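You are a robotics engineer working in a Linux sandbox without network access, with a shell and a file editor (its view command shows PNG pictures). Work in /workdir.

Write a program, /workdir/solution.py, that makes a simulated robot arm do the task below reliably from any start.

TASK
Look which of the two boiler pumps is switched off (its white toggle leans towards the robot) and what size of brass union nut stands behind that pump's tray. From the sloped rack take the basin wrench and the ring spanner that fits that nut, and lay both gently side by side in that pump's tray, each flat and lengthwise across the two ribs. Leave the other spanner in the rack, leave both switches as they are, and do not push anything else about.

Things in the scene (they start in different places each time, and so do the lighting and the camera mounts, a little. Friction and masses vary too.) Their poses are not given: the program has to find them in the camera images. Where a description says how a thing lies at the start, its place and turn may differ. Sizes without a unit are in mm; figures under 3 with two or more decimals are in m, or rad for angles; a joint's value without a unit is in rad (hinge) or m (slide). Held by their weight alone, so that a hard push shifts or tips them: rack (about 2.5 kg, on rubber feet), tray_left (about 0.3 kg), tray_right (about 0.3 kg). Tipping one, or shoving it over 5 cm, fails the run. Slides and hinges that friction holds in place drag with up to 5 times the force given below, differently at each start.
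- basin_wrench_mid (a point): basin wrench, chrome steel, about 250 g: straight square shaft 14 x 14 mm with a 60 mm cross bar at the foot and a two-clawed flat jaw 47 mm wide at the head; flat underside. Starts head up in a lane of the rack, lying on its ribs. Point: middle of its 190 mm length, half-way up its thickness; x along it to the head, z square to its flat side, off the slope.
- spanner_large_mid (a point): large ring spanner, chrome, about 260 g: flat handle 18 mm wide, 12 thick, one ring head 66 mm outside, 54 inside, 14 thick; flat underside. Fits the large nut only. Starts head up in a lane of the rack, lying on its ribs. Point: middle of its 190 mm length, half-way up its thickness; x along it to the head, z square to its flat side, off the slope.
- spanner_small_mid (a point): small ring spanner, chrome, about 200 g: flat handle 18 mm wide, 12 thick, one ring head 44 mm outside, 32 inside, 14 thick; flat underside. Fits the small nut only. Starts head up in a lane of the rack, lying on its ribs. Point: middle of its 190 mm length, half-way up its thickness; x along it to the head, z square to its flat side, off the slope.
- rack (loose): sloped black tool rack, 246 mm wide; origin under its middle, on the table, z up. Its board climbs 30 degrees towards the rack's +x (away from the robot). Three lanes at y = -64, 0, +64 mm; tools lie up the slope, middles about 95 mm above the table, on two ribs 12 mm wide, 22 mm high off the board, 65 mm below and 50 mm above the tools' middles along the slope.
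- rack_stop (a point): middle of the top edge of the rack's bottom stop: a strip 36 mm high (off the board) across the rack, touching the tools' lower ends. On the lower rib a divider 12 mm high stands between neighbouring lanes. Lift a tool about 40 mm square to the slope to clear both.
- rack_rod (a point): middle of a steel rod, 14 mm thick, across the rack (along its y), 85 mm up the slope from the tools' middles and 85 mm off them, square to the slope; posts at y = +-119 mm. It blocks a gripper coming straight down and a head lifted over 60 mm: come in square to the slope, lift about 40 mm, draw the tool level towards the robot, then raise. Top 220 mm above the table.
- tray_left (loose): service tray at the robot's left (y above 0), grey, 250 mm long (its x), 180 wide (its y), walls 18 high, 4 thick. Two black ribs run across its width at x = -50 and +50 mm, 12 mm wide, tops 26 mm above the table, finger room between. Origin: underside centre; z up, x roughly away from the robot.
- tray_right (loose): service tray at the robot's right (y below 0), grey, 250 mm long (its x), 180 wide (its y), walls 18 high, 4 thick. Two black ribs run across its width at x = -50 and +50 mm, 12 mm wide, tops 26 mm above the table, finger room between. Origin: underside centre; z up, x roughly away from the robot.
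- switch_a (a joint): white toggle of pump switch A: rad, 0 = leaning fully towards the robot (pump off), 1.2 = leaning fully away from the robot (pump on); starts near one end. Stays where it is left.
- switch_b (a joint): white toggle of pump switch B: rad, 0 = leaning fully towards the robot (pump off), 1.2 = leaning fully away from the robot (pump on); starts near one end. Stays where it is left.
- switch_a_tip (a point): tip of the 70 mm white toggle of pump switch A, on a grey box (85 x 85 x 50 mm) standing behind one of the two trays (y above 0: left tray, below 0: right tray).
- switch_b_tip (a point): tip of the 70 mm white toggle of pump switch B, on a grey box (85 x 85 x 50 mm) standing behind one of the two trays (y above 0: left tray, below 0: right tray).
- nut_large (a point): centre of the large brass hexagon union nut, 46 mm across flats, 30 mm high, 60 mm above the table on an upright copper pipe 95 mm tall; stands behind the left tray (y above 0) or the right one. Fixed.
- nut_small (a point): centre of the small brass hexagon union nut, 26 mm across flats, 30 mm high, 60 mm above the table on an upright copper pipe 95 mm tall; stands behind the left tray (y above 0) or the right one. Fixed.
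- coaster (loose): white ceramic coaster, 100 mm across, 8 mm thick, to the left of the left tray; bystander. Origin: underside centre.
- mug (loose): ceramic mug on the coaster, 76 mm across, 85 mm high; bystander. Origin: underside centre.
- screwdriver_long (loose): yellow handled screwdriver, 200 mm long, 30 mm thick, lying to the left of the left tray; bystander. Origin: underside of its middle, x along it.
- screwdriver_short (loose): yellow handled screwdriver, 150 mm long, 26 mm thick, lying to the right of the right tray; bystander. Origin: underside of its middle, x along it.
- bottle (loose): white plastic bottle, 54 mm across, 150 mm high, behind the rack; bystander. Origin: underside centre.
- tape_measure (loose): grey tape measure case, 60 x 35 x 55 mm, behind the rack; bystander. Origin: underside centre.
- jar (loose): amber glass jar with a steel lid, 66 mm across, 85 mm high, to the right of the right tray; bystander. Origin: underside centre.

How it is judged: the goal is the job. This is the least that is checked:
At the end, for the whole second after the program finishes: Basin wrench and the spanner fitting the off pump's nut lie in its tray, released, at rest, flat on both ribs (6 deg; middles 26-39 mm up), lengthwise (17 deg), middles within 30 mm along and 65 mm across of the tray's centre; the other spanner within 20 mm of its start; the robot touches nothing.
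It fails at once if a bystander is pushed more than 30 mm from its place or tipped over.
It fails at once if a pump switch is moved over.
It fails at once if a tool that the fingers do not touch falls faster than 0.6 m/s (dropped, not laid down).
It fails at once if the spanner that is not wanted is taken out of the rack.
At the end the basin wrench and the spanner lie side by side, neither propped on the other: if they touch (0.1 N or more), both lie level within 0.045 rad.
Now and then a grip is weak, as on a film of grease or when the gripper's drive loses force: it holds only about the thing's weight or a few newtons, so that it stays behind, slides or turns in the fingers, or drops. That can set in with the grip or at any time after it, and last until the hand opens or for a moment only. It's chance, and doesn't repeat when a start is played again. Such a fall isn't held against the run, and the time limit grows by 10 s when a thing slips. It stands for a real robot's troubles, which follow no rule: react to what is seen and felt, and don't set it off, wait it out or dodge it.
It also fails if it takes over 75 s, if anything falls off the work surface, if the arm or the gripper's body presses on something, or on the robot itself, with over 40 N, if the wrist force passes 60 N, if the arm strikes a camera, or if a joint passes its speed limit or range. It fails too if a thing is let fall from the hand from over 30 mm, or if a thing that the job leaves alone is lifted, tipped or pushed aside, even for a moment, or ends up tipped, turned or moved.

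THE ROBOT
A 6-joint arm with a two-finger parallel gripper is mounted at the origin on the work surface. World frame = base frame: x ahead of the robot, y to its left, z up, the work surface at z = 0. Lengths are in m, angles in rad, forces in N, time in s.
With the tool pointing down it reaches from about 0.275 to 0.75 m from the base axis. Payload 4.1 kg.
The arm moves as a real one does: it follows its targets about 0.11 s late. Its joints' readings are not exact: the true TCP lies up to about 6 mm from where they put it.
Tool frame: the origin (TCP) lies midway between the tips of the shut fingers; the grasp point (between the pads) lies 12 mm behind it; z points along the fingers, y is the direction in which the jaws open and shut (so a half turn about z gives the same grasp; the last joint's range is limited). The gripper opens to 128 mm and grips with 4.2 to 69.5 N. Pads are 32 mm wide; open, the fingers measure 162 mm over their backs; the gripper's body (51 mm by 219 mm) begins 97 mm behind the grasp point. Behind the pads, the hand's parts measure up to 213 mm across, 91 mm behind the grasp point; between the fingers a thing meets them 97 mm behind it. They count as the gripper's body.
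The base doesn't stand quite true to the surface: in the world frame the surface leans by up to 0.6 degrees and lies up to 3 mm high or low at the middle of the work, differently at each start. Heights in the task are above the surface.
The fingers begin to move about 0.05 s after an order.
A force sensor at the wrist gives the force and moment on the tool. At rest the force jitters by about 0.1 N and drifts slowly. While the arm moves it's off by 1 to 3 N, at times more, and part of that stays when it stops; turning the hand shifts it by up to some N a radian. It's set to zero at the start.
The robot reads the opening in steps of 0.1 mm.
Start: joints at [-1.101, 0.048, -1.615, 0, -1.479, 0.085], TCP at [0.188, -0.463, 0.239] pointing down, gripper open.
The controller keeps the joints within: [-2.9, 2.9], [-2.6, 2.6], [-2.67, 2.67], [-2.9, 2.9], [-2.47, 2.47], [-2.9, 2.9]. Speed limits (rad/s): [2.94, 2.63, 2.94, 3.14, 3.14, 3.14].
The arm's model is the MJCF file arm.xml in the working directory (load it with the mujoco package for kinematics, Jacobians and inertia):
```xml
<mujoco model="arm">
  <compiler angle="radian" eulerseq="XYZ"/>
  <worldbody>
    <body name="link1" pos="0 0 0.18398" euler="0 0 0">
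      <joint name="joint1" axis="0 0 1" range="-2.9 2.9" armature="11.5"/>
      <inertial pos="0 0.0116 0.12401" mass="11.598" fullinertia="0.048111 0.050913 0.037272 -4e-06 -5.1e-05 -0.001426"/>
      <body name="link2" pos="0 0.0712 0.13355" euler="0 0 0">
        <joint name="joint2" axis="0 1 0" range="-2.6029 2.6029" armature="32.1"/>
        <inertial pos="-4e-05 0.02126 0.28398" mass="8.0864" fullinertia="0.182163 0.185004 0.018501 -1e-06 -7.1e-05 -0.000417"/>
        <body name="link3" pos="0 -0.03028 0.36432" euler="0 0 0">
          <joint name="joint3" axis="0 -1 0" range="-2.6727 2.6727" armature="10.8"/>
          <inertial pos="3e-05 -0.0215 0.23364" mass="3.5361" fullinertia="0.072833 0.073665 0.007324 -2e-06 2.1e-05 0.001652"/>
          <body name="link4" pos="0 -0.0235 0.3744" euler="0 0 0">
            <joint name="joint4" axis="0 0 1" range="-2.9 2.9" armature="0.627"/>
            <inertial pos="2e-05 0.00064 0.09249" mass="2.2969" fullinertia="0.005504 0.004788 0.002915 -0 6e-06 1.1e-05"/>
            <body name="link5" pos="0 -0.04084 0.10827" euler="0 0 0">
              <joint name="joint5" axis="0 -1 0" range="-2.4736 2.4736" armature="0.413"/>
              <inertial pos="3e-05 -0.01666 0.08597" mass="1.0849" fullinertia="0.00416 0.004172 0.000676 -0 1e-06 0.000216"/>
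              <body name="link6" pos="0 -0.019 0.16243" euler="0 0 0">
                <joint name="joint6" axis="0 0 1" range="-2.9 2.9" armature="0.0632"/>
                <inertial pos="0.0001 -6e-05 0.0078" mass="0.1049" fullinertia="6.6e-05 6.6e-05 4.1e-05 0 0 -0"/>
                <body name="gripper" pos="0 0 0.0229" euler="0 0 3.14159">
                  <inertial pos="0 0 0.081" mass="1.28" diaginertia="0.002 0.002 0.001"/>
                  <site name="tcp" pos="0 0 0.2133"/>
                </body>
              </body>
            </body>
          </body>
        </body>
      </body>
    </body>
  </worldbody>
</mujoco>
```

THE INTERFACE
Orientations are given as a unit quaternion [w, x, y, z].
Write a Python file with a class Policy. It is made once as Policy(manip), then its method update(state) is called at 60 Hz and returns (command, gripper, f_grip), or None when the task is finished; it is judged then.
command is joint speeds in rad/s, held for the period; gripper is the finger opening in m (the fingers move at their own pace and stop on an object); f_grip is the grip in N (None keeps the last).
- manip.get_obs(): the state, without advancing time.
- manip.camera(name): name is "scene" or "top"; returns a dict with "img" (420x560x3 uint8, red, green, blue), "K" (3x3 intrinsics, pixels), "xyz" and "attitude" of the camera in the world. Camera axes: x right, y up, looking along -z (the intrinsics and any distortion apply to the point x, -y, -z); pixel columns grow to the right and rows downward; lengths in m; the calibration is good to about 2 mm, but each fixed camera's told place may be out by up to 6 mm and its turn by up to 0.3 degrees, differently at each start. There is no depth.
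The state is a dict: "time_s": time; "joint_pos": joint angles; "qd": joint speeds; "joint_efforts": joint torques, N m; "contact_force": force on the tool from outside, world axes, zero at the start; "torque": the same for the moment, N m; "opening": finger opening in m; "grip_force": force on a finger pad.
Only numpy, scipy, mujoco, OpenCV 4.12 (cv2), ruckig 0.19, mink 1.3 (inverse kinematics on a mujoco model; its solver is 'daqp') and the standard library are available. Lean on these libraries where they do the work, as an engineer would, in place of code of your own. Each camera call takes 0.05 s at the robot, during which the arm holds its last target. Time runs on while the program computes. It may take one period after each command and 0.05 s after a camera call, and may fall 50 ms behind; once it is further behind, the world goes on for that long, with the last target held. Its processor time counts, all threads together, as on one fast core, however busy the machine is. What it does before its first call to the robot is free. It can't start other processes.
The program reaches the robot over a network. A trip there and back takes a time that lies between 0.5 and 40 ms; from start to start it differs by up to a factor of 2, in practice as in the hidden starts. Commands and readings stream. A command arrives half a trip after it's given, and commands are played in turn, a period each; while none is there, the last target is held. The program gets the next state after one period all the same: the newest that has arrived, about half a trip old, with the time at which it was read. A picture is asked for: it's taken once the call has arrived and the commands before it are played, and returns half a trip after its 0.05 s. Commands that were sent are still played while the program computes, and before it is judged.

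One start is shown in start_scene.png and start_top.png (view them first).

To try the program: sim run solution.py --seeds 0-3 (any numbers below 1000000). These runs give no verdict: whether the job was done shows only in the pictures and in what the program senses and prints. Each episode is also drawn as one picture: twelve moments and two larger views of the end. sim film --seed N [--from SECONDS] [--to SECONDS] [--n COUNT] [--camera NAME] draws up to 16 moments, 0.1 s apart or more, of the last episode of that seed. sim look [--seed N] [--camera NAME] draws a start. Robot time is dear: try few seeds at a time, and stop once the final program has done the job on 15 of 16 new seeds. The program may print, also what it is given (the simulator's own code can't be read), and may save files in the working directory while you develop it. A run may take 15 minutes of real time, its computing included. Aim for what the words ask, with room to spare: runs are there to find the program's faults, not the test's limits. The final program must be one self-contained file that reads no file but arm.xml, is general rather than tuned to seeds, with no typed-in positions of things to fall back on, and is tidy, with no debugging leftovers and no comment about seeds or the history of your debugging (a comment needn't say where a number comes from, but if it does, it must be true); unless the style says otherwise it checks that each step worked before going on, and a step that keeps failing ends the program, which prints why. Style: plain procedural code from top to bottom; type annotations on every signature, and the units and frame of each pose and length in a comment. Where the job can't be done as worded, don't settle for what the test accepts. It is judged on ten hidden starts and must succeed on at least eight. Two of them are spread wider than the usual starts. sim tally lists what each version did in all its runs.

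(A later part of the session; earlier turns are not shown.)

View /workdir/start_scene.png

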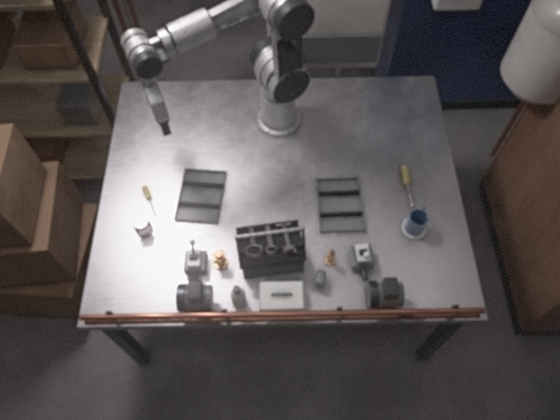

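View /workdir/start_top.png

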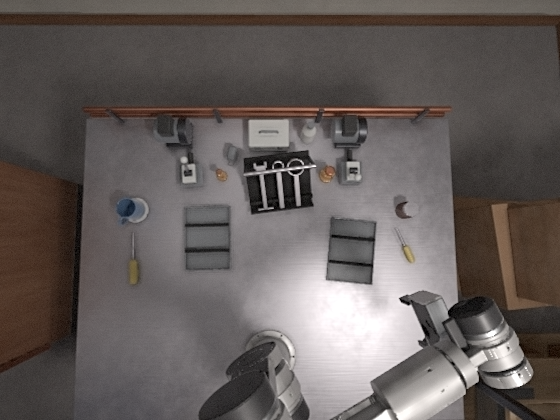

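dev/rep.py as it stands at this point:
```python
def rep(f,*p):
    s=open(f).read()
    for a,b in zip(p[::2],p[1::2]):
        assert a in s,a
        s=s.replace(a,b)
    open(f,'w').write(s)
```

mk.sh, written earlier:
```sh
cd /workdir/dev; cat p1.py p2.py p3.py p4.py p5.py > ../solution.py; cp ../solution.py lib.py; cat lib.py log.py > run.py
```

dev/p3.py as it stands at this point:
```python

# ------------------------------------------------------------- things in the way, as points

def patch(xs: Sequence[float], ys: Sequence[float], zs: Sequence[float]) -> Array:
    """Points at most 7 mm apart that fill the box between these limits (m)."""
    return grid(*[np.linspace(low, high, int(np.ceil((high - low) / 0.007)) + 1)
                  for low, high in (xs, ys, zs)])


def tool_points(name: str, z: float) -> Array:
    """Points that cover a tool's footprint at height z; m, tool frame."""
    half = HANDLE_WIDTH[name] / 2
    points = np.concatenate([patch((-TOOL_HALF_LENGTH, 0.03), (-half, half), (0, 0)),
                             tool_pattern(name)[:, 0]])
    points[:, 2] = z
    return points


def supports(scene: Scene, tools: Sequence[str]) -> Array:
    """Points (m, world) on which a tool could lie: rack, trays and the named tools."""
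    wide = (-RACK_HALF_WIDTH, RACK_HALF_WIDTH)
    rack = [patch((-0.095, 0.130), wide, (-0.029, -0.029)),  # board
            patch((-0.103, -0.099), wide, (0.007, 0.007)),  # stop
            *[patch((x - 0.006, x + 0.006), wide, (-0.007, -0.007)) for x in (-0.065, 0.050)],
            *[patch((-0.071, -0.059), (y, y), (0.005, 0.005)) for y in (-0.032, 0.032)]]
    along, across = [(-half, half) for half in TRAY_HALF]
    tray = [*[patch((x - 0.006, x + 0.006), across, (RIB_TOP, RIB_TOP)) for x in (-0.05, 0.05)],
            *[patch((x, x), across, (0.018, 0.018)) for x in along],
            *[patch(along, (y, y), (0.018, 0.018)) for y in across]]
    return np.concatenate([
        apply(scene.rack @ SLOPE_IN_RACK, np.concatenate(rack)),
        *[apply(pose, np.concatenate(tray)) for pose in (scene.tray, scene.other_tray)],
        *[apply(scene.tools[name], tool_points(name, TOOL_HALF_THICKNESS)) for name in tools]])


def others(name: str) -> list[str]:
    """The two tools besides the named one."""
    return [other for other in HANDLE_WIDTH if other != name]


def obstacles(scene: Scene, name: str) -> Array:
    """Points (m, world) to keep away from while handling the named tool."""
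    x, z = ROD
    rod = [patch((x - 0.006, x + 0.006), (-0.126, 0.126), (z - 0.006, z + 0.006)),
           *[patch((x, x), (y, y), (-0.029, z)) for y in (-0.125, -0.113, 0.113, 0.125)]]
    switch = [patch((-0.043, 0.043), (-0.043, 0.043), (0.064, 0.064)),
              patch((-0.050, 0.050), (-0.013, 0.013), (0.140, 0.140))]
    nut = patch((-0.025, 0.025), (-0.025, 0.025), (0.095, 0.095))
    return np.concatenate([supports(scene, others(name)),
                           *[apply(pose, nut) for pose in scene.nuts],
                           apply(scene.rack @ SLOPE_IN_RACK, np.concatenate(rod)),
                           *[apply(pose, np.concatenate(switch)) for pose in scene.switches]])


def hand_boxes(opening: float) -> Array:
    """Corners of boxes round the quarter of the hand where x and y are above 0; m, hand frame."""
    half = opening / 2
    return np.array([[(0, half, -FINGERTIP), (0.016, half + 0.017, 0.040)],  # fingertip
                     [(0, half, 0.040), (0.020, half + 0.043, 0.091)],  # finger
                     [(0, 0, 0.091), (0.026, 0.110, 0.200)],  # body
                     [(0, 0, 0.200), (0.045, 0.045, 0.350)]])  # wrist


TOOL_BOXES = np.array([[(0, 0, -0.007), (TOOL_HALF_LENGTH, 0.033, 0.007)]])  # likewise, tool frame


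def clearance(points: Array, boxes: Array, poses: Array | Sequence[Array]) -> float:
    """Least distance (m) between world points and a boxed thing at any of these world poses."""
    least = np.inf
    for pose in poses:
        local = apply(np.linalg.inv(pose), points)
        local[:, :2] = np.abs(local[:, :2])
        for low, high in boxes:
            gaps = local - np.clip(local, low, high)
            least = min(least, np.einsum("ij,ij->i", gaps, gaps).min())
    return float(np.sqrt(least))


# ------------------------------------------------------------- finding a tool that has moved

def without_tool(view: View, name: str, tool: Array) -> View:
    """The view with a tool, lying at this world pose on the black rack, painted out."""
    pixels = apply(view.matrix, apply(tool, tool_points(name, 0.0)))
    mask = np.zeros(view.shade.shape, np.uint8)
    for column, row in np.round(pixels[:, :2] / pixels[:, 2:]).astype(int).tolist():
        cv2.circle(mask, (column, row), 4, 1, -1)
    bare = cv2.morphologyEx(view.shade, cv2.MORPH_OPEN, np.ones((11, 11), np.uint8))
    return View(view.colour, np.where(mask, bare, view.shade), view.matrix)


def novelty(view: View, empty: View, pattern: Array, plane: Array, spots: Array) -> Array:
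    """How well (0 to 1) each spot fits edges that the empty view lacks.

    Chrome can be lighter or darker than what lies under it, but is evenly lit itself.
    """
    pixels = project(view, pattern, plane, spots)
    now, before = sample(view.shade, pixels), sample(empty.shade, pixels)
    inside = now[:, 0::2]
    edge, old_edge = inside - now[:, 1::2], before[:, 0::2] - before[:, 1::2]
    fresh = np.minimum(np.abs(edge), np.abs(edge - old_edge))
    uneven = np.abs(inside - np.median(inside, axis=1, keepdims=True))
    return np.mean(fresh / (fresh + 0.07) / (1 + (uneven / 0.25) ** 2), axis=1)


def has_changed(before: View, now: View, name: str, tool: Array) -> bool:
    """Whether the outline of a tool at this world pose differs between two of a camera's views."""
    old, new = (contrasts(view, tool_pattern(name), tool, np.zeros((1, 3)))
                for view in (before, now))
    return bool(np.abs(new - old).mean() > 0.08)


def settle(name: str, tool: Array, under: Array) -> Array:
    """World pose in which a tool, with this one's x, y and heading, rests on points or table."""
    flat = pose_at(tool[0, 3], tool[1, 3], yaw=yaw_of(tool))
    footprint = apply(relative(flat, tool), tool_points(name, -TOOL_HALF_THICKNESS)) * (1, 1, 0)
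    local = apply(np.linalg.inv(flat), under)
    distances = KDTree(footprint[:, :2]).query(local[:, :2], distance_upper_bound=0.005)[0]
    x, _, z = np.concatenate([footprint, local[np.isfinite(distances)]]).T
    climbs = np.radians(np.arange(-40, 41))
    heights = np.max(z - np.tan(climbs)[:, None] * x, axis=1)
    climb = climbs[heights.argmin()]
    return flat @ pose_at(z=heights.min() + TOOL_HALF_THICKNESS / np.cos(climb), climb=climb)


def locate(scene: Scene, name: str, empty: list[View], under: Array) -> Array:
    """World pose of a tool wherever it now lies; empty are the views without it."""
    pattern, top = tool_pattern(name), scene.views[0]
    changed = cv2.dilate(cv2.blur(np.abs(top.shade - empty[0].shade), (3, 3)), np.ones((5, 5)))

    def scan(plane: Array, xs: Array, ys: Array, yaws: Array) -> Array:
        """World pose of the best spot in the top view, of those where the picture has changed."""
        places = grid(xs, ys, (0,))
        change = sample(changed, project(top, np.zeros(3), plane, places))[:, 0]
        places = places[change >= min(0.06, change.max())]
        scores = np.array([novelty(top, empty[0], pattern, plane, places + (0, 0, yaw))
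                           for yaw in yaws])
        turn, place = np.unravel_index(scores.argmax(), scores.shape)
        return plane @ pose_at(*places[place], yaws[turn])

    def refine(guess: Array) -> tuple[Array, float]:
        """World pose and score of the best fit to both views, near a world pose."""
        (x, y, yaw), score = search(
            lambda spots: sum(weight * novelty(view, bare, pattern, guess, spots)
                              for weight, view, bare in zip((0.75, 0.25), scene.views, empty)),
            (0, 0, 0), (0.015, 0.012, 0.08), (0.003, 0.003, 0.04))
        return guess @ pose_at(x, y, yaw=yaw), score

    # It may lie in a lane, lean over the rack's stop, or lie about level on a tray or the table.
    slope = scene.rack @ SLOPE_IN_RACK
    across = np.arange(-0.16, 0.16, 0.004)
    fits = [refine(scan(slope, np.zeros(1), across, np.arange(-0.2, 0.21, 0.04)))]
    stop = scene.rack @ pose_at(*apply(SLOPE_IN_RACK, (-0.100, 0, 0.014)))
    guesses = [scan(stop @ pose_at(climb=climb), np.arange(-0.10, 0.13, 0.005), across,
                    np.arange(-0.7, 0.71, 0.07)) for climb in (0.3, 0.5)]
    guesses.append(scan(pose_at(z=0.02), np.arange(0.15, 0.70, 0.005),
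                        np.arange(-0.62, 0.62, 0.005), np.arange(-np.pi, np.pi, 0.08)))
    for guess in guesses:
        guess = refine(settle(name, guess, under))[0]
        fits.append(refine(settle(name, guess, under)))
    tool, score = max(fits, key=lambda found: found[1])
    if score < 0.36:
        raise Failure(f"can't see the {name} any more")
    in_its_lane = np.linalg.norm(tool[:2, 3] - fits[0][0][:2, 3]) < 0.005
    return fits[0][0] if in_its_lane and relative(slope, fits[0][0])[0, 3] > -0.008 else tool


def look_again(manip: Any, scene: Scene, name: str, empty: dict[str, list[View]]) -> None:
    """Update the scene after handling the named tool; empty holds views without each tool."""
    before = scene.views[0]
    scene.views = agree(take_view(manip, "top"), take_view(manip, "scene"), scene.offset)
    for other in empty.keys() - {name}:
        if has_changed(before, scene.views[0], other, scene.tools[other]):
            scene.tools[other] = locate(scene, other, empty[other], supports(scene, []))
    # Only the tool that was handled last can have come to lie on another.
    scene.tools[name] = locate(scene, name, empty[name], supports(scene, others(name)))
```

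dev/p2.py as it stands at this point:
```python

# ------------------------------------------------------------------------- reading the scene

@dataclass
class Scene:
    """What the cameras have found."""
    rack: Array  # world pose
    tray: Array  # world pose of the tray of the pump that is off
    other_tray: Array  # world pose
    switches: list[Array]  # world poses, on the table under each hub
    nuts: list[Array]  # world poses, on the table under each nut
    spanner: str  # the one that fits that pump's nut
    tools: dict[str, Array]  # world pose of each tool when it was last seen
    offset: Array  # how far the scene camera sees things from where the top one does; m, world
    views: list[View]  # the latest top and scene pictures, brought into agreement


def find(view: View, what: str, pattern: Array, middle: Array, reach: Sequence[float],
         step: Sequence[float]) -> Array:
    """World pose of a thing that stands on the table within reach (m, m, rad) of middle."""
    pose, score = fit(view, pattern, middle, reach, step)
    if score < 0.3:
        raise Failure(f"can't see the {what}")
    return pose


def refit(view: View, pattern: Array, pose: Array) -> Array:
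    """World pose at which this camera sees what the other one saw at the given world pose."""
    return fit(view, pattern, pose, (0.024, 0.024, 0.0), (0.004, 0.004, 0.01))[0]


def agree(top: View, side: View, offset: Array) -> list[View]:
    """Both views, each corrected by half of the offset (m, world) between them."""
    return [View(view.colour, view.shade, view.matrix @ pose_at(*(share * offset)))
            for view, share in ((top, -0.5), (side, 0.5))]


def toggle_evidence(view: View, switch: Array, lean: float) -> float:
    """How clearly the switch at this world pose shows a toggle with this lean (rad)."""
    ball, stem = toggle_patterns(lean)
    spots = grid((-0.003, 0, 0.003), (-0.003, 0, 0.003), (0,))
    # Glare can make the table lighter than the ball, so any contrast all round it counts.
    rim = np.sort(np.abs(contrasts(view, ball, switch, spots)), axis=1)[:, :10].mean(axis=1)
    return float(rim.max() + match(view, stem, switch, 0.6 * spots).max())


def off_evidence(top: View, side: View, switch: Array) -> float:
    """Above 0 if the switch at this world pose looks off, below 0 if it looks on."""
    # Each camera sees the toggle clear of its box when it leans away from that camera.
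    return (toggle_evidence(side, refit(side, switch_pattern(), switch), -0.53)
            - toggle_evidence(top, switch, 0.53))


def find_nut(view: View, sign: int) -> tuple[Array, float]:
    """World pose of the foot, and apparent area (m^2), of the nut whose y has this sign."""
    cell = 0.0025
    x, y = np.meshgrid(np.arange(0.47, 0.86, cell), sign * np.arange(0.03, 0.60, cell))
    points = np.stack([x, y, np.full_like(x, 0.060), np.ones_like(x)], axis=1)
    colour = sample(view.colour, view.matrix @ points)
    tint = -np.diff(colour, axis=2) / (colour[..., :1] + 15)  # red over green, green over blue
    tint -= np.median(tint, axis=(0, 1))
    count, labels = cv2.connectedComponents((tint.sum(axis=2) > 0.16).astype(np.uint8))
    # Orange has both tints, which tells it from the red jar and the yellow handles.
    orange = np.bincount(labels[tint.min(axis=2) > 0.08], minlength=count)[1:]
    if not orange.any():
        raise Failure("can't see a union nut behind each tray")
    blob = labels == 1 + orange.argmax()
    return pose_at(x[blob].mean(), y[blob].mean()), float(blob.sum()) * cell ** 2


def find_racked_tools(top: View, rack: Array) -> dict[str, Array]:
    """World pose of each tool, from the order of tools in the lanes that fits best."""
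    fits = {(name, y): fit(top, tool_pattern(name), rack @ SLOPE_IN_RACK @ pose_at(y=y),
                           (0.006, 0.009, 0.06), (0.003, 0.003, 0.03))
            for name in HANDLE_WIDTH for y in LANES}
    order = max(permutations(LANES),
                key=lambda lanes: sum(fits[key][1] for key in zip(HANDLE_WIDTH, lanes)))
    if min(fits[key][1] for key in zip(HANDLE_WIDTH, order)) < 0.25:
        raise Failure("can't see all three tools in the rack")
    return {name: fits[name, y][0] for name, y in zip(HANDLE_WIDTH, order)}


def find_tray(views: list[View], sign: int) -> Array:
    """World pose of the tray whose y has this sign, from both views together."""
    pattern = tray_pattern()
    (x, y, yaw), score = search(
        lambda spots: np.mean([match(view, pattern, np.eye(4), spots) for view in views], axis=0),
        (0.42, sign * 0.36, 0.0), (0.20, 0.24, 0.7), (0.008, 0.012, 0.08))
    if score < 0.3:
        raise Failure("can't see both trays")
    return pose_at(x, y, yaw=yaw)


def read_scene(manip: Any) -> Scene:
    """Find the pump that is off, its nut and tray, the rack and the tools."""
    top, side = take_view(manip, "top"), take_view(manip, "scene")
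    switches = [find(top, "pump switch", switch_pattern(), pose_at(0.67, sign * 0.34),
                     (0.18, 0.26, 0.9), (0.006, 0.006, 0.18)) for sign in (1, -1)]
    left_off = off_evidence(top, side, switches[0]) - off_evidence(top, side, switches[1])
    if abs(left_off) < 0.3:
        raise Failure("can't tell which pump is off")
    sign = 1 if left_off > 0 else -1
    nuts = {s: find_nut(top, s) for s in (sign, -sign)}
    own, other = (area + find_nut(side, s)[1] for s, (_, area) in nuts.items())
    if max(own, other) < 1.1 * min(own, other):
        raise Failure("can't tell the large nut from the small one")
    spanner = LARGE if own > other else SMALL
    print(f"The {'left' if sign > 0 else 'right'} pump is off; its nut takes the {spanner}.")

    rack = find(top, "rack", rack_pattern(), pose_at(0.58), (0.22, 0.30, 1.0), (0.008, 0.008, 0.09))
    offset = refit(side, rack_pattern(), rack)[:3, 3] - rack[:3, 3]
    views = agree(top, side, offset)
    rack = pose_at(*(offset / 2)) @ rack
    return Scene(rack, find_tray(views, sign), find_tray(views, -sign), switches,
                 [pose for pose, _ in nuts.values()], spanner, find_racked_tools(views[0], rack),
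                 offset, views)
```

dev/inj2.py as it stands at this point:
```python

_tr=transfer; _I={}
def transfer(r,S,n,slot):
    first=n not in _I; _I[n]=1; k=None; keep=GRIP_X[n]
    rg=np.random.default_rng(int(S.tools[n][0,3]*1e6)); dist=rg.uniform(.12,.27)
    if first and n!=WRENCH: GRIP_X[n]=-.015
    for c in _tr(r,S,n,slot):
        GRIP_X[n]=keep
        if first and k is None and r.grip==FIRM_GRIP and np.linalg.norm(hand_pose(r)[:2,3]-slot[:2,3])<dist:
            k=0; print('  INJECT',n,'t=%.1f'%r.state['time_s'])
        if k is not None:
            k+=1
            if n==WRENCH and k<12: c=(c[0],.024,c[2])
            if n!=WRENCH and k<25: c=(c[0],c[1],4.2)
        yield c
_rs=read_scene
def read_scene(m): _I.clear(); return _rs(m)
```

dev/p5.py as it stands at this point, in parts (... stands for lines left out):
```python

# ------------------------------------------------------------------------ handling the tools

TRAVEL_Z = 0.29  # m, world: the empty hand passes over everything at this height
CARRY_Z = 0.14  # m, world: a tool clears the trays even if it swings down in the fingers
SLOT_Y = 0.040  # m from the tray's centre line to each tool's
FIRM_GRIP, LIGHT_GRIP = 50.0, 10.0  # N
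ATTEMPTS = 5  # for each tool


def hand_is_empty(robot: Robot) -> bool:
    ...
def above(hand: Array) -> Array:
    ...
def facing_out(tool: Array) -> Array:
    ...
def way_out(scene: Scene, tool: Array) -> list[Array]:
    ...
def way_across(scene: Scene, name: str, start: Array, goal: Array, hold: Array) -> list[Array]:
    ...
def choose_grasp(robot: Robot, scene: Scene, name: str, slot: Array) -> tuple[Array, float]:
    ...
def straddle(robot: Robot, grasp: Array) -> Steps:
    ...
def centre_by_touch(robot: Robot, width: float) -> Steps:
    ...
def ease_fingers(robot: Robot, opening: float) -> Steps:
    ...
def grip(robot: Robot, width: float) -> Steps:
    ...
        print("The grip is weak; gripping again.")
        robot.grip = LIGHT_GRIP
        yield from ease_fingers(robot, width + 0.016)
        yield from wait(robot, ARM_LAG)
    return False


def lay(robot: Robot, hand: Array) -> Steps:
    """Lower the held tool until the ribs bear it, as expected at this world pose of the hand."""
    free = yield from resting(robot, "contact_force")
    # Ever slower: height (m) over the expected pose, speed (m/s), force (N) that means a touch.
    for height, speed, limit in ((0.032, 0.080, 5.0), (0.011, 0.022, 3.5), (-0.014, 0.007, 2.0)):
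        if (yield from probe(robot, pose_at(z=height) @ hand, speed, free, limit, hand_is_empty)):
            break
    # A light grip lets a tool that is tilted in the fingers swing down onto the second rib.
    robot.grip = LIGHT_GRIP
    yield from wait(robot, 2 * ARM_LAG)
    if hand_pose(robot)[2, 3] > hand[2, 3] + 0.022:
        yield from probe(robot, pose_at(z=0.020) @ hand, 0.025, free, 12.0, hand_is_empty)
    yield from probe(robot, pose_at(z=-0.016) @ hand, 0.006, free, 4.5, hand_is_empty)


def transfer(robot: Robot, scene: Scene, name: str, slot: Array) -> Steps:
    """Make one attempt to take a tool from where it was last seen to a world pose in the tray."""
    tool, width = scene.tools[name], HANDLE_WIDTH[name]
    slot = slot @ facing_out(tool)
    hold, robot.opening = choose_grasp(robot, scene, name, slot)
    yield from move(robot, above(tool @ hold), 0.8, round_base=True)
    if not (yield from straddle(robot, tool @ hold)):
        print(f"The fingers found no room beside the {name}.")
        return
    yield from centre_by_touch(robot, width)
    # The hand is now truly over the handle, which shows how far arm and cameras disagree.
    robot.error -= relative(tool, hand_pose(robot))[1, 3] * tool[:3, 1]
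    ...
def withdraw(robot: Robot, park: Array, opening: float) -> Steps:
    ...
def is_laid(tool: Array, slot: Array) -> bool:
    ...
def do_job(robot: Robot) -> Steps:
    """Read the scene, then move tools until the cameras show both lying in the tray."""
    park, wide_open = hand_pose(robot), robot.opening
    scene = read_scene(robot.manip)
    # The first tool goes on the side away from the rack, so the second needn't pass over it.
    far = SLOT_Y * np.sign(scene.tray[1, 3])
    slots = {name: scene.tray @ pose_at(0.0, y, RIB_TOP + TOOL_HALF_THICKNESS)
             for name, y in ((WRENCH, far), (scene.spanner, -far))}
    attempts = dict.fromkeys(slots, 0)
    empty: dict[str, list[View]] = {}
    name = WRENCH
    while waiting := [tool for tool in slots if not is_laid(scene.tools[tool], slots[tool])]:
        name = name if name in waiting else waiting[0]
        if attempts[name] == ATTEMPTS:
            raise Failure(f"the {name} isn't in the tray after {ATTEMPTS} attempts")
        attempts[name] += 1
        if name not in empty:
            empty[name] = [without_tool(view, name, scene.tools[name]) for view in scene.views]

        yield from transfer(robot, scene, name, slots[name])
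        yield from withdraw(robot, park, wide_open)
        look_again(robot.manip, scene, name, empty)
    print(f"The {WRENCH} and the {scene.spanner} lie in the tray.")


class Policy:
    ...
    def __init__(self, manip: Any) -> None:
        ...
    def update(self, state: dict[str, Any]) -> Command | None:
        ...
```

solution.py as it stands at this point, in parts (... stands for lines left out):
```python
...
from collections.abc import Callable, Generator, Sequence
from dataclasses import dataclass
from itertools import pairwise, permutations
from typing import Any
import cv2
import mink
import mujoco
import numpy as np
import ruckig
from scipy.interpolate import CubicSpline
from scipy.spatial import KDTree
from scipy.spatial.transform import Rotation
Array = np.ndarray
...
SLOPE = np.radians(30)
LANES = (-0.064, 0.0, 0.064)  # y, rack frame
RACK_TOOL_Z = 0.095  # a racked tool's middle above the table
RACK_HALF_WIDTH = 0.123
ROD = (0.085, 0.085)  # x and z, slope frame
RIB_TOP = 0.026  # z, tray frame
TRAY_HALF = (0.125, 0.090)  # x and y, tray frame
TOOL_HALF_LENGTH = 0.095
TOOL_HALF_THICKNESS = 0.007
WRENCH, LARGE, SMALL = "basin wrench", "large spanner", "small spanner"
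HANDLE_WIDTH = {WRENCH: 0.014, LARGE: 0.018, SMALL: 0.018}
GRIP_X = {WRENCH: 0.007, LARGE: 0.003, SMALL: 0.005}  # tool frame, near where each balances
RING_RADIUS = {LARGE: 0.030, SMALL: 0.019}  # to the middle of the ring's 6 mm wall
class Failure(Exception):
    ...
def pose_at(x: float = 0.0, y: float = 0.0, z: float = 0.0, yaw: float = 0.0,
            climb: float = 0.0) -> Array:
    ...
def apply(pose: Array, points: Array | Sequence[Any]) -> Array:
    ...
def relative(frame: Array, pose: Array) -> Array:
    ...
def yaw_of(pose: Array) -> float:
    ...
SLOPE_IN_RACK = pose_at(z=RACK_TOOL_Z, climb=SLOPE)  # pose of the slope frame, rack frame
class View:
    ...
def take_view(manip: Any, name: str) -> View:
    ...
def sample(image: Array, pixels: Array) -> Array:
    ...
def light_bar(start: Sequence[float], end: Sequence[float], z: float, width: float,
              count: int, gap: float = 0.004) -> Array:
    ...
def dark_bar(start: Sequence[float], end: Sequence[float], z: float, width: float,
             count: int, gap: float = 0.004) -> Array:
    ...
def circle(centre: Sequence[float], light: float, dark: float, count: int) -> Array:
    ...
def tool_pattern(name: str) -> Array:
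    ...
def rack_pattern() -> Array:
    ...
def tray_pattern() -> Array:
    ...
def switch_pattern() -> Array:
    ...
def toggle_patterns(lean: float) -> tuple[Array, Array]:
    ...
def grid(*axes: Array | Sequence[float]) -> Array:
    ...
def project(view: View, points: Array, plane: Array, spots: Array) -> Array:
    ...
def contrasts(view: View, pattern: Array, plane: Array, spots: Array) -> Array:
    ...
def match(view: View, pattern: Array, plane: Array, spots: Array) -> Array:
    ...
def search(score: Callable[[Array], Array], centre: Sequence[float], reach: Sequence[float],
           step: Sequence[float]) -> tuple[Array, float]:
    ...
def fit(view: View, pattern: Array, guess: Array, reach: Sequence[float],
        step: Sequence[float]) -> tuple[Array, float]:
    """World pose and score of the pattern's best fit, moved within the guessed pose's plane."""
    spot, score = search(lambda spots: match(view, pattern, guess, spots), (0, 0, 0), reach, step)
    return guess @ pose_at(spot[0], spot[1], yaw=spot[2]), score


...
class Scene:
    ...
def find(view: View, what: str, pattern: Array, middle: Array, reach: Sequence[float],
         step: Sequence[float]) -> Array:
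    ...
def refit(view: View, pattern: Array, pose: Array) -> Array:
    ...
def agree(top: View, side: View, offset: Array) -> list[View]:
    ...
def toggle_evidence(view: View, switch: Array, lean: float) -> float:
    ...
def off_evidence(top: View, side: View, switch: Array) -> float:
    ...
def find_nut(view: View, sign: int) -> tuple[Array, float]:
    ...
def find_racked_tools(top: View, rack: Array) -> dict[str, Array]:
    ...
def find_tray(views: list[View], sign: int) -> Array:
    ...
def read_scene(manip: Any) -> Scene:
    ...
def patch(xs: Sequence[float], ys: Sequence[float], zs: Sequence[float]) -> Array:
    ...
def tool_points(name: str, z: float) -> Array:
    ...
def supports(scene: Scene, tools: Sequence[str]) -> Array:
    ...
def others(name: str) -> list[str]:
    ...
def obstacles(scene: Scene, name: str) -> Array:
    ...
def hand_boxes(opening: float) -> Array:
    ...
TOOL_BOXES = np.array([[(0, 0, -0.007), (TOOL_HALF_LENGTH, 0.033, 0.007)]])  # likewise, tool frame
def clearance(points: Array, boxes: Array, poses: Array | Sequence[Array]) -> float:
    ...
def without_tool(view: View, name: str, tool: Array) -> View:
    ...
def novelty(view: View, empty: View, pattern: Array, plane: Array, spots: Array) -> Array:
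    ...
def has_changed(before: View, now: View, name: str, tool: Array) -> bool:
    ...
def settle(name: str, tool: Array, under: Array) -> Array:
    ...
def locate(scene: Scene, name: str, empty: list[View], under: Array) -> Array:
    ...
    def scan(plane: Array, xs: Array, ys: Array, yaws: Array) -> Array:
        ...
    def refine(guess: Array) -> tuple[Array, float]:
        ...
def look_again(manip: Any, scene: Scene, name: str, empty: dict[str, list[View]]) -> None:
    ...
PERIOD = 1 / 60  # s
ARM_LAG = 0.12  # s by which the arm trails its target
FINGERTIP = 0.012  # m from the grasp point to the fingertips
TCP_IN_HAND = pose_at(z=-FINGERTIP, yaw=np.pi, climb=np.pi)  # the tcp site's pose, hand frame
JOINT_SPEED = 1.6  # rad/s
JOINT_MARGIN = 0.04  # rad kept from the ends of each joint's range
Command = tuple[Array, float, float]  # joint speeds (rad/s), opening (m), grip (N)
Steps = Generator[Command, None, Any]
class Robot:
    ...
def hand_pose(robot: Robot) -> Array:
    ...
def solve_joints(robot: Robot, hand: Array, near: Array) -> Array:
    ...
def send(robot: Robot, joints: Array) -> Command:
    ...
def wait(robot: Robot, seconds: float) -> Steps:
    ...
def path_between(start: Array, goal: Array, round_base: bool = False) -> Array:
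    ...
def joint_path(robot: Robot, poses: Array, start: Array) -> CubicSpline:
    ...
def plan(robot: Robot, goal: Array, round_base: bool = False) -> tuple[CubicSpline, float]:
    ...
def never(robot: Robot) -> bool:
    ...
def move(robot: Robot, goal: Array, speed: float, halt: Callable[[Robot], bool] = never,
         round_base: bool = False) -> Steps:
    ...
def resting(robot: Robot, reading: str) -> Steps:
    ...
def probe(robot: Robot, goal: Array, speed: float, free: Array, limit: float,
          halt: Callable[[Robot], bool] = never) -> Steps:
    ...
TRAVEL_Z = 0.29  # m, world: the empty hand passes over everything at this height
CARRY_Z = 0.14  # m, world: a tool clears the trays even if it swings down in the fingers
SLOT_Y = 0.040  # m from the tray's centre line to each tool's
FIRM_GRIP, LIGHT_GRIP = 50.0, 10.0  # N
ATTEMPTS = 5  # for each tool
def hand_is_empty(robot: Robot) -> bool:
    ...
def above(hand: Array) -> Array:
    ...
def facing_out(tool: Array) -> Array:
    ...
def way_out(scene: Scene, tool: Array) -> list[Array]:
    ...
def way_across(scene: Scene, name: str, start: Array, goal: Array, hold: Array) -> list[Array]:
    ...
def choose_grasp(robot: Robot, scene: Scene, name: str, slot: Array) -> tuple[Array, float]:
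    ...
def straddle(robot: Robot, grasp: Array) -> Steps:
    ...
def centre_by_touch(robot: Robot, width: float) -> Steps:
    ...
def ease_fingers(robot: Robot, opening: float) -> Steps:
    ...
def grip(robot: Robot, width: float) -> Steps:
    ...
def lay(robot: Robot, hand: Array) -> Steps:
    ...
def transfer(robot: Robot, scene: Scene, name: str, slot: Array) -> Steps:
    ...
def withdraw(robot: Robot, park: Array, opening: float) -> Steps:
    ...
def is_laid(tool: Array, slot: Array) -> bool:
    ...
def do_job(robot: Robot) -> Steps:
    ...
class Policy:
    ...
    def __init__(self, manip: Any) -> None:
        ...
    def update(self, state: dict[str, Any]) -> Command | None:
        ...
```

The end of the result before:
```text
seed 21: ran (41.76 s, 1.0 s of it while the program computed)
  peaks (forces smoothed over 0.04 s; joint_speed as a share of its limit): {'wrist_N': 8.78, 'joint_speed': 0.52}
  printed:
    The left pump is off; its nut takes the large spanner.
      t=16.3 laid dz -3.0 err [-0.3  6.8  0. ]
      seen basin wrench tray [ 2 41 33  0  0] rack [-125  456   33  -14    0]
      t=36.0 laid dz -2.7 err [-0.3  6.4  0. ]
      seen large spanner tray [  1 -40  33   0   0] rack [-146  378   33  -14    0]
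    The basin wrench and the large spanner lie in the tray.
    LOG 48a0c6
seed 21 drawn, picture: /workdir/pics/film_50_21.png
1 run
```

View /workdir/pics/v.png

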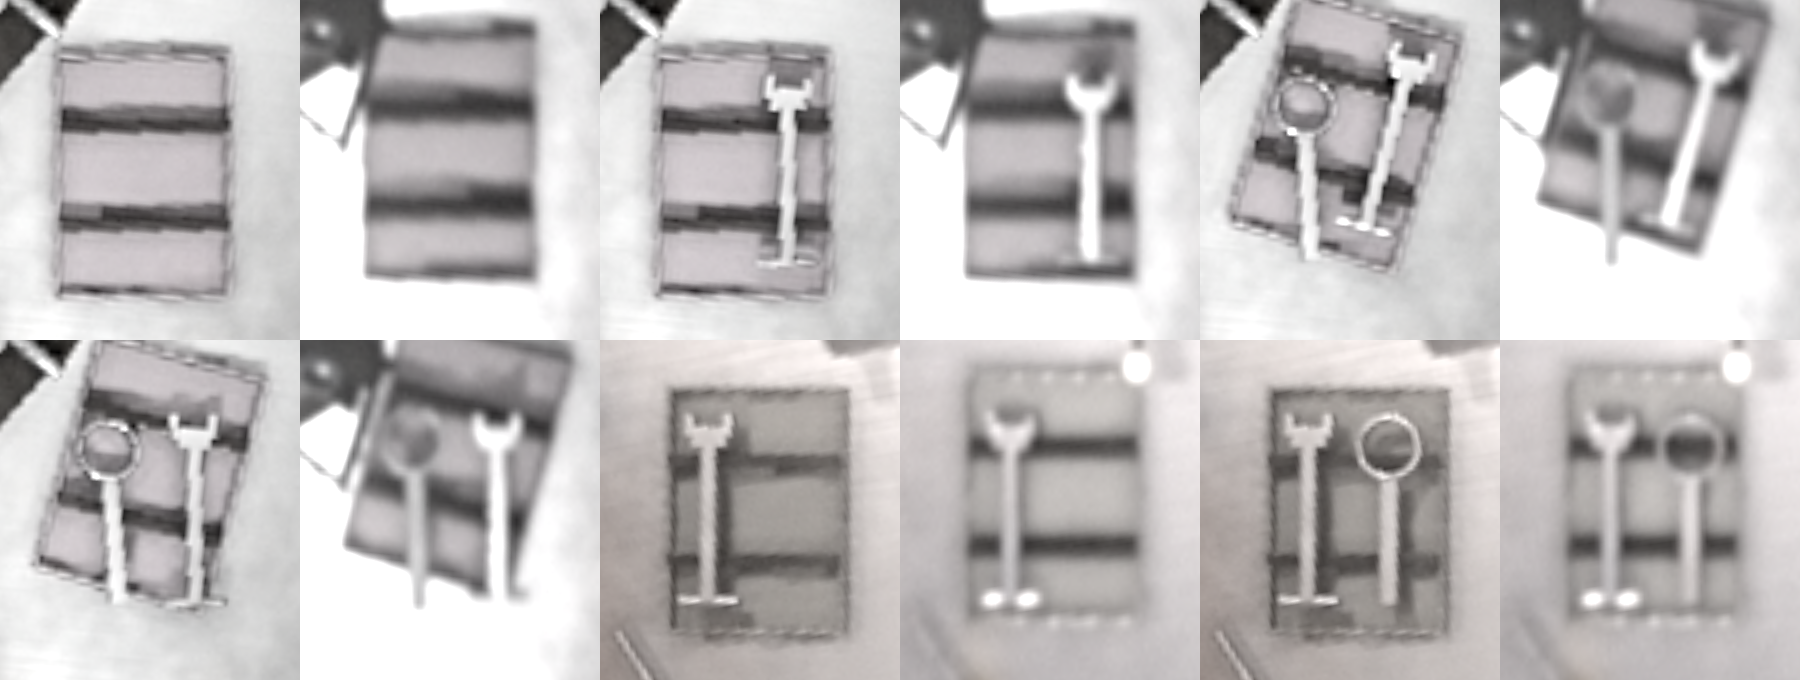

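```bash
cd /workdir/dev; python - <<'E'
from rep import rep
s=open('p3.py').read(); a=s.index('def without_tool'); b=s.index('def novelty'); c=s.index('def look_again')
s=s[:a]+'''def painted(view: View, points: Array, radius: int, shade: Array) -> View:
    """The view with this shade image put in within radius (pixels) of points (m, world)."""
    pixels = apply(view.matrix, points)
    mask = np.zeros(view.shade.shape, np.uint8)
    for column, row in np.round(pixels[:, :2] / pixels[:, 2:]).astype(int).tolist():
        cv2.circle(mask, (column, row), radius, 1, -1)
    return View(view.colour, np.where(mask, shade, view.shade), view.matrix)


def without_tool(view: View, name: str, tool: Array) -> View:
    """The view with a tool, lying at this world pose on the black rack, painted out."""
    bare = cv2.morphologyEx(view.shade, cv2.MORPH_OPEN, np.ones((11, 11), np.uint8))
    return painted(view, apply(tool, tool_points(name, 0.0)), 4, bare)


def with_tray_moved(view: View, old: Array, new: Array) -> View:
    """The view with the tray taken from one world pose to another."""
    first, second = ((view.matrix @ pose @ pose_at(z=0.02))[:, [0, 1, 3]] for pose in (old, new))
    moved = cv2.warpPerspective(view.shade, second @ np.linalg.inv(first), view.shade.shape[::-1])
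    area = patch(*[(-half, half) for half in TRAY_HALF], (0.02, 0.02))
    return painted(view, np.concatenate([apply(old, area), apply(new, area)]), 5, moved)


'''+s[b:c]+'''def follow_tray(scene: Scene, empty: dict[str, list[View]]) -> None:
    """If the tray has been nudged, update its pose and its place in the tools' empty views."""
    tray = find_tray(scene.views, scene.tray, (0.06, 0.06, 0.4))
    shift = relative(scene.tray, tray)
    distance = np.linalg.norm(shift[:3, 3])
    if distance > 0.007 or abs(yaw_of(shift)) > 0.06:
        print(f"The tray has shifted by {1000 * distance:.0f} mm.")
        for name, views in empty.items():
            empty[name] = [with_tray_moved(view, scene.tray, tray) for view in views]
        scene.tray = tray


def look_again(manip: Any, scene: Scene, name: str, empty: dict[str, list[View]]) -> None:
    """Update the scene after handling the named tool; empty holds views without each tool."""
    before = scene.views[0]
    scene.views = agree(take_view(manip, "top"), take_view(manip, "scene"), scene.offset)
    follow_tray(scene, empty)
    scene.tools[name] = locate(scene, name, empty[name], supports(scene, others(name)))
    for other in empty.keys() - {name}:
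        if has_changed(before, scene.views[0], other, scene.tools[other]):
            # Only the tool that was handled last can have come to lie on another.
            scene.tools[other] = locate(scene, other, empty[other], supports(scene, []))
            scene.tools[name] = locate(scene, name, empty[name], supports(scene, others(name)))

'''
open('p3.py','w').write(s)
rep('p3.py',"    pattern, top = tool_pattern(name), scene.views[0]\n",'''    pattern, top = tool_pattern(name), scene.views[0]
    taken = np.concatenate([apply(scene.tools[other], tool_points(other, 0.0))
                            for other in others(name)])
    empty = [painted(bare, taken, 2, view.shade) for bare, view in zip(empty, scene.views)]
''',"for guess in guesses:","for guess in [*guesses, scene.tools[name]]:")
rep('p2.py','''def find_tray(views: list[View], sign: int) -> Array:
    """World pose of the tray whose y has this sign, from both views together."""''','''def find_tray(views: list[View], middle: Array, reach: Sequence[float]) -> Array:
    """World pose, from both views, of the tray within reach (m, m, rad) of this world pose."""''',
"pattern, np.eye(4), spots)","pattern, middle, spots)","(0.42, sign * 0.36, 0.0), (0.20, 0.24, 0.7),","(0, 0, 0), reach,","    return pose_at(x, y, yaw=yaw)","    return middle @ pose_at(x, y, yaw=yaw)",
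"can't see both trays","can't see one of the trays","when it was last seen","where it was last seen or laid",
'''    return Scene(rack, find_tray(views, sign), find_tray(views, -sign), switches,
                 [pose for pose, _ in nuts.values()], spanner, find_racked_tools(views[0], rack),
                 offset, views)''','''    tray, other_tray = (find_tray(views, pose_at(0.42, s * 0.36), (0.20, 0.24, 0.7))
                        for s in (sign, -sign))
    return Scene(rack, tray, other_tray, switches, [pose for pose, _ in nuts.values()], spanner,
                 find_racked_tools(views[0], rack), offset, views)''')
s=open('p5.py').read(); a=s.index('def lay('); b=s.index('def transfer')
s=s[:a]+'''def lay(robot: Robot, hand: Array) -> Steps:
    """Lower the held tool until the ribs bear it, as expected at this world pose of the hand."""
    free = yield from resting(robot, "contact_force")
    yield from move(robot, pose_at(z=0.032) @ hand, 0.09,
                    lambda now: hand_is_empty(now) or now.state["contact_force"][2] > free[2] + 5)
    if not (yield from probe(robot, pose_at(z=0.011) @ hand, 0.022, free, 3.5, hand_is_empty)):
        yield from probe(robot, pose_at(z=-0.014) @ hand, 0.007, free, 2.0, hand_is_empty)

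    # A light grip lets a tool that has turned in the fingers swing down onto both ribs.
    robot.grip = LIGHT_GRIP
    yield from wait(robot, 2 * ARM_LAG)
    if hand_pose(robot)[2, 3] > hand[2, 3] + 0.022:
        if (yield from probe(robot, pose_at(z=0.020) @ hand, 0.025, free, 9.0, hand_is_empty)):
            # It stands too steeply to skid: give way to the side that it pushes the hand to.
            side = np.sign((robot.state["contact_force"] - free) @ hand[:3, 0])
            height = hand_pose(robot)[2, 3] - hand[2, 3] - 0.020
            hand = pose_at(*(side * height * hand[:2, 0])) @ hand
            yield from probe(robot, pose_at(z=0.020) @ hand, 0.025, free, 20.0, hand_is_empty)
    yield from probe(robot, pose_at(z=-0.016) @ hand, 0.006, free, 4.5, hand_is_empty)


'''+s[b:]
open('p5.py','w').write(s)
rep('p5.py',"CARRY_Z = 0.14","CARRY_Z = 0.15",
"    slots = {name: scene.tray @ pose_at(0.0, y, RIB_TOP + TOOL_HALF_THICKNESS)\n","    slots = {name: pose_at(0.0, y, RIB_TOP + TOOL_HALF_THICKNESS)  # m, tray frame\n",
"    while waiting := [tool for tool in slots if not is_laid(scene.tools[tool], slots[tool])]:","    while waiting := [tool for tool, slot in slots.items()\n                      if not is_laid(scene.tools[tool], scene.tray @ slot)]:",
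"name, slots[name])","name, scene.tray @ slots[name])")
E
sh mk.sh; cat > t7.py <<'E'
import lib,pickle,sys,io,contextlib
from lib import *
def d(T): return np.round([*T[:3,3]*1e3,np.degrees(yaw_of(T)),np.degrees(np.arcsin(T[2,0]))]).astype(int)
for h,seq in dict(x5b4e92='wwsw',x48a0c6='ws',x4bcff6='wws',x1706ab='wws',xee6d2a='wws',xebc183='wwss',x4a2f88='wwss',xf10603='wwss',xdb4609='wws',x8e6abc='wws',x5c8050='ws',x6c64eb='ws',x1067fe='ws',xe64aec='ws',xc71841='ws',xb59f17='ws').items():
    L,V=pickle.load(open(f'/workdir/data/log_{h[1:]}.pkl','rb')); it=iter(V); lib.take_view=lambda m,n:View(*next(it))
    with contextlib.redirect_stdout(io.StringIO()): S=read_scene(None)
    e={}
    for c in seq:
        n=WRENCH if c=='w' else S.spanner
        if n not in e: e[n]=[without_tool(v,n,S.tools[n]) for v in S.views]
        look_again(None,S,n,e); print(h,c,*[d(relative(S.tray,S.tools[k])) for k in e],'tray',d(relative(S.tray,find_tray(S.views,S.tray,(.06,.06,.4))))[[0,1,3]])
E
python t7.py; cat run.py inj2.py > runi.py; sed -i 's/if n==WRENCH and k<12/if 0/' runi.py; cd ..; sim run dev/runi.py --seeds 18;  sim run dev/runi.py --seeds 21; sim run dev/runi.py --seeds 23; sim tally | tail -2
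```

```text
x5b4e92 w [-38 194  36 -11  18] tray [0 0 0]
x5b4e92 w [ -3 -37  33   0   0] tray [-1 -1 -1]
The tray has shifted by 44 mm.
x5b4e92 s [ -1 -36  33   1   0] [-54  34  33  21   0] tray [0 0 0]
x5b4e92 w [-33 -52  33  18   0] [-54  27  33  21   0] tray [ 1 -2  3]
x48a0c6 w [ 2 41 33  0  0] tray [0 0 0]
x48a0c6 s [ 2 41 33  0  0] [  1 -40  33   0   0] tray [0 0 0]
x4bcff6 w [   5 -133    7    3    0] tray [0 5 0]
x4bcff6 w [-5 40 33  0  0] tray [0 5 0]
x4bcff6 s [-5 40 33  0  0] [ -3 -42  33   0   0] tray [1 7 1]
x1706ab w [-18 -72  33  -6   0] tray [-3 -2 -3]
x1706ab w [-1 40 33  0  0] tray [-1 -3  0]
x1706ab s [-1 40 33  0  0] [ -4 -42  33   0   0] tray [-1 -1  1]
xee6d2a w [-29 138  17  15  -6] tray [ 0 -6  3]
xee6d2a w [  0 -43  33  -1   0] tray [-1 -3  3]
xee6d2a s [  0 -43  33  -1   0] [ 0 38 33 -1  0] tray [-2 -5  3]
xebc183 w [ 252 -435   93   10   30] tray [0 1 0]
xebc183 w [ 1 35 33  0  0] tray [0 0 0]
xebc183 s [ 1 35 33  0  0] [ 245 -374   94    9   30] tray [0 0 0]
xebc183 s [ 1 35 33  0  0] [ -2 -46  33   0   0] tray [-1 -2  0]
x4a2f88 w [ -90 -310   35  -17   17] tray [0 1 0]
x4a2f88 w [-2 41 33  0  0] tray [ 0  0 -1]
x4a2f88 s [-2 41 33  0  0] [  90 -336   96  -22   30] tray [ 0  0 -1]
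x4a2f88 s [-2 41 33  0  0] [ -2 -41  33   1   0] tray [-1  2  1]
xf10603 w [-37 312  37  20  19] tray [ 0 -1  0]
xf10603 w [ -1 -40  33   0   0] tray [0 0 1]
xf10603 s [ -1 -40  33   0   0] [-14 242  37  26  18] tray [0 0 0]
xf10603 s [ -1 -40  33   0   0] [ 2 40 33  0  0] tray [-1 -1  0]
xdb4609 w [ 55 312  62   3  12] tray [0 1 0]
xdb4609 w [ -3 -40  33   0   0] tray [0 1 0]
xdb4609 s [ -3 -40  33   0   0] [ 4 40 33  3  0] tray [-1  1  0]
x8e6abc w [  49 -301   94  -24   30] tray [0 0 0]
x8e6abc w [ 0 42 33  0  0] tray [ 0 -1  0]
x8e6abc s [ 0 42 33  0  0] [ -8 -41  33  -3   0] tray [-2  0  0]
x5c8050 w [ 1 37 33  0  0] tray [ 0 -2  0]
x5c8050 s [ 1 37 33  0  0] [  0 -43  33   0   0] tray [-1  0  0]
x6c64eb w [ 2 35 33 -1  0] tray [-1  0  0]
x6c64eb s [ 2 35 33 -1  0] [  5 -45  33   0   0] tray [0 0 1]
x1067fe w [ -1 -39  33   0   0] tray [0 1 0]
x1067fe s [ -1 -39  33   0   0] [ 0 41 33  0  0] tray [-1 -1  0]
xe64aec w [-1 37 33  1  0] tray [-1  1  0]
xe64aec s [-1 37 33  1  0] [  1 -44  33   0   0] tray [-2  1  0]
xc71841 w [ 28 284  34  16  17] tray [ 1 -1  0]
xc71841 s [ 31 286  35  16  17] [126 237  61   7  11] tray [0 0 0]
xb59f17 w [ 85 314  51 -10  29] tray [0 0 0]
xb59f17 s [ 85 314  51 -10  29] [ 37 386  36  -9  17] tray [0 0 0]
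seed 18: ran (63.88 s, 5.74 s of it while the program computed)
  peaks (forces smoothed over 0.04 s; joint_speed as a share of its limit): {'wrist_N': 31.81, 'joint_speed': 0.55}
  printed:
    The right pump is off; its nut takes the large spanner.
      way 2
      INJECT basin wrench t=10.4
      t=16.8 laid dz -0.1 err [ 3.8  5.7 -0. ]
      seen basin wrench tray [  2 -35  33  -1   0] rack [  37 -315   33   40    0]
      INJECT large spanner t=30.8
      t=36.6 laid dz 11.2 err [ 3.9  5.8 -0. ]
    The tray has shifted by 51 mm.
      seen large spanner tray [-54  29  33  13   0] rack [ -15 -255   33   44    0]
      seen basin wrench tray [  4 -37  33  -1   0] rack [  69 -282   33   30    0]
      seen large spanner tray [-54  30  33  13   0] rack [ -15 -255   33   44    0]
      hold [-9  0  0  0  0] 0.045
      way 3
      t=58.2 laid dz -3.2 err [ 3.  10.5 -0. ]
      seen large spanner tray [ 1 40 33  0  0] rack [  26 -218   33   31    0]
    The basin wrench and the large spanner lie in the tray.
    LOG 5b4e92
seed 18 drawn, picture: /workdir/pics/film_51_18.png
1 run
seed 21: ran (42.39 s, 1.12 s of it while the program computed)
  peaks (forces smoothed over 0.04 s; joint_speed as a share of its limit): {'wrist_N': 7.75, 'joint_speed': 0.53}
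  printed:
    The left pump is off; its nut takes the large spanner.
      INJECT basin wrench t=10.9
      t=16.5 laid dz -3.0 err [-0.3  6.8  0. ]
      seen basin wrench tray [ 2 41 33 -1  0] rack [-125  457   33  -15    0]
      INJECT large spanner t=30.6
      t=36.6 laid dz -3.2 err [-0.3  6.4  0. ]
      seen large spanner tray [  2 -40  33   0   0] rack [-145  378   33  -14    0]
    The basin wrench and the large spanner lie in the tray.
    LOG 48a0c6
seed 21 drawn, picture: /workdir/pics/film_52_21.png
1 run
seed 23: ran (59.95 s, 6.91 s of it while the program computed)
  peaks (forces smoothed over 0.04 s; joint_speed as a share of its limit): {'wrist_N': 19.71, 'joint_speed': 0.55}
  printed:
    The right pump is off; its nut takes the large spanner.
      INJECT basin wrench t=10.5
      t=15.4 laid dz 3.0 err [-0.1  2.1  0. ]
      seen basin wrench tray [  2 -40  33   1   0] rack [-119 -492   33   -6    0]
    The grip is weak; gripping again.
      INJECT large spanner t=30.7
      t=35.1 laid dz 20.0 err [-0.  1.  0.]
    The tray has shifted by 35 mm.
      seen large spanner tray [-52  30  33   9   0] rack [-125 -409   33   -6    0]
      seen basin wrench tray [  5 -41  33   2   0] rack [ -88 -492   33  -13    0]
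      seen large spanner tray [-52  30  33   9   0] rack [-125 -409   33   -6    0]
      hold [-33   0   0   0   0] 0.034
      t=52.5 laid dz 11.9 err [0.  2.1 0. ]
      seen large spanner tray [ 1 35 33  1  0] rack [ -72 -417   33  -13    0]
      seen basin wrench tray [  6 -46  33   3   0] rack [ -88 -497   33  -12    0]
      seen large spanner tray [ 1 35 33  1  0] rack [ -72 -417   33  -13    0]
    The basin wrench and the large spanner lie in the tray.
    LOG e13f7b
seed 23 drawn, picture: /workdir/pics/film_53_23.png
1 run
version 9, dev/runi.py: 3 runs, on seeds 18,21,23; peak wrist force 32 N, highest fall 3 mm, largest shift of a thing to be left alone 0 mm
The program as it stands hasn't run.
```

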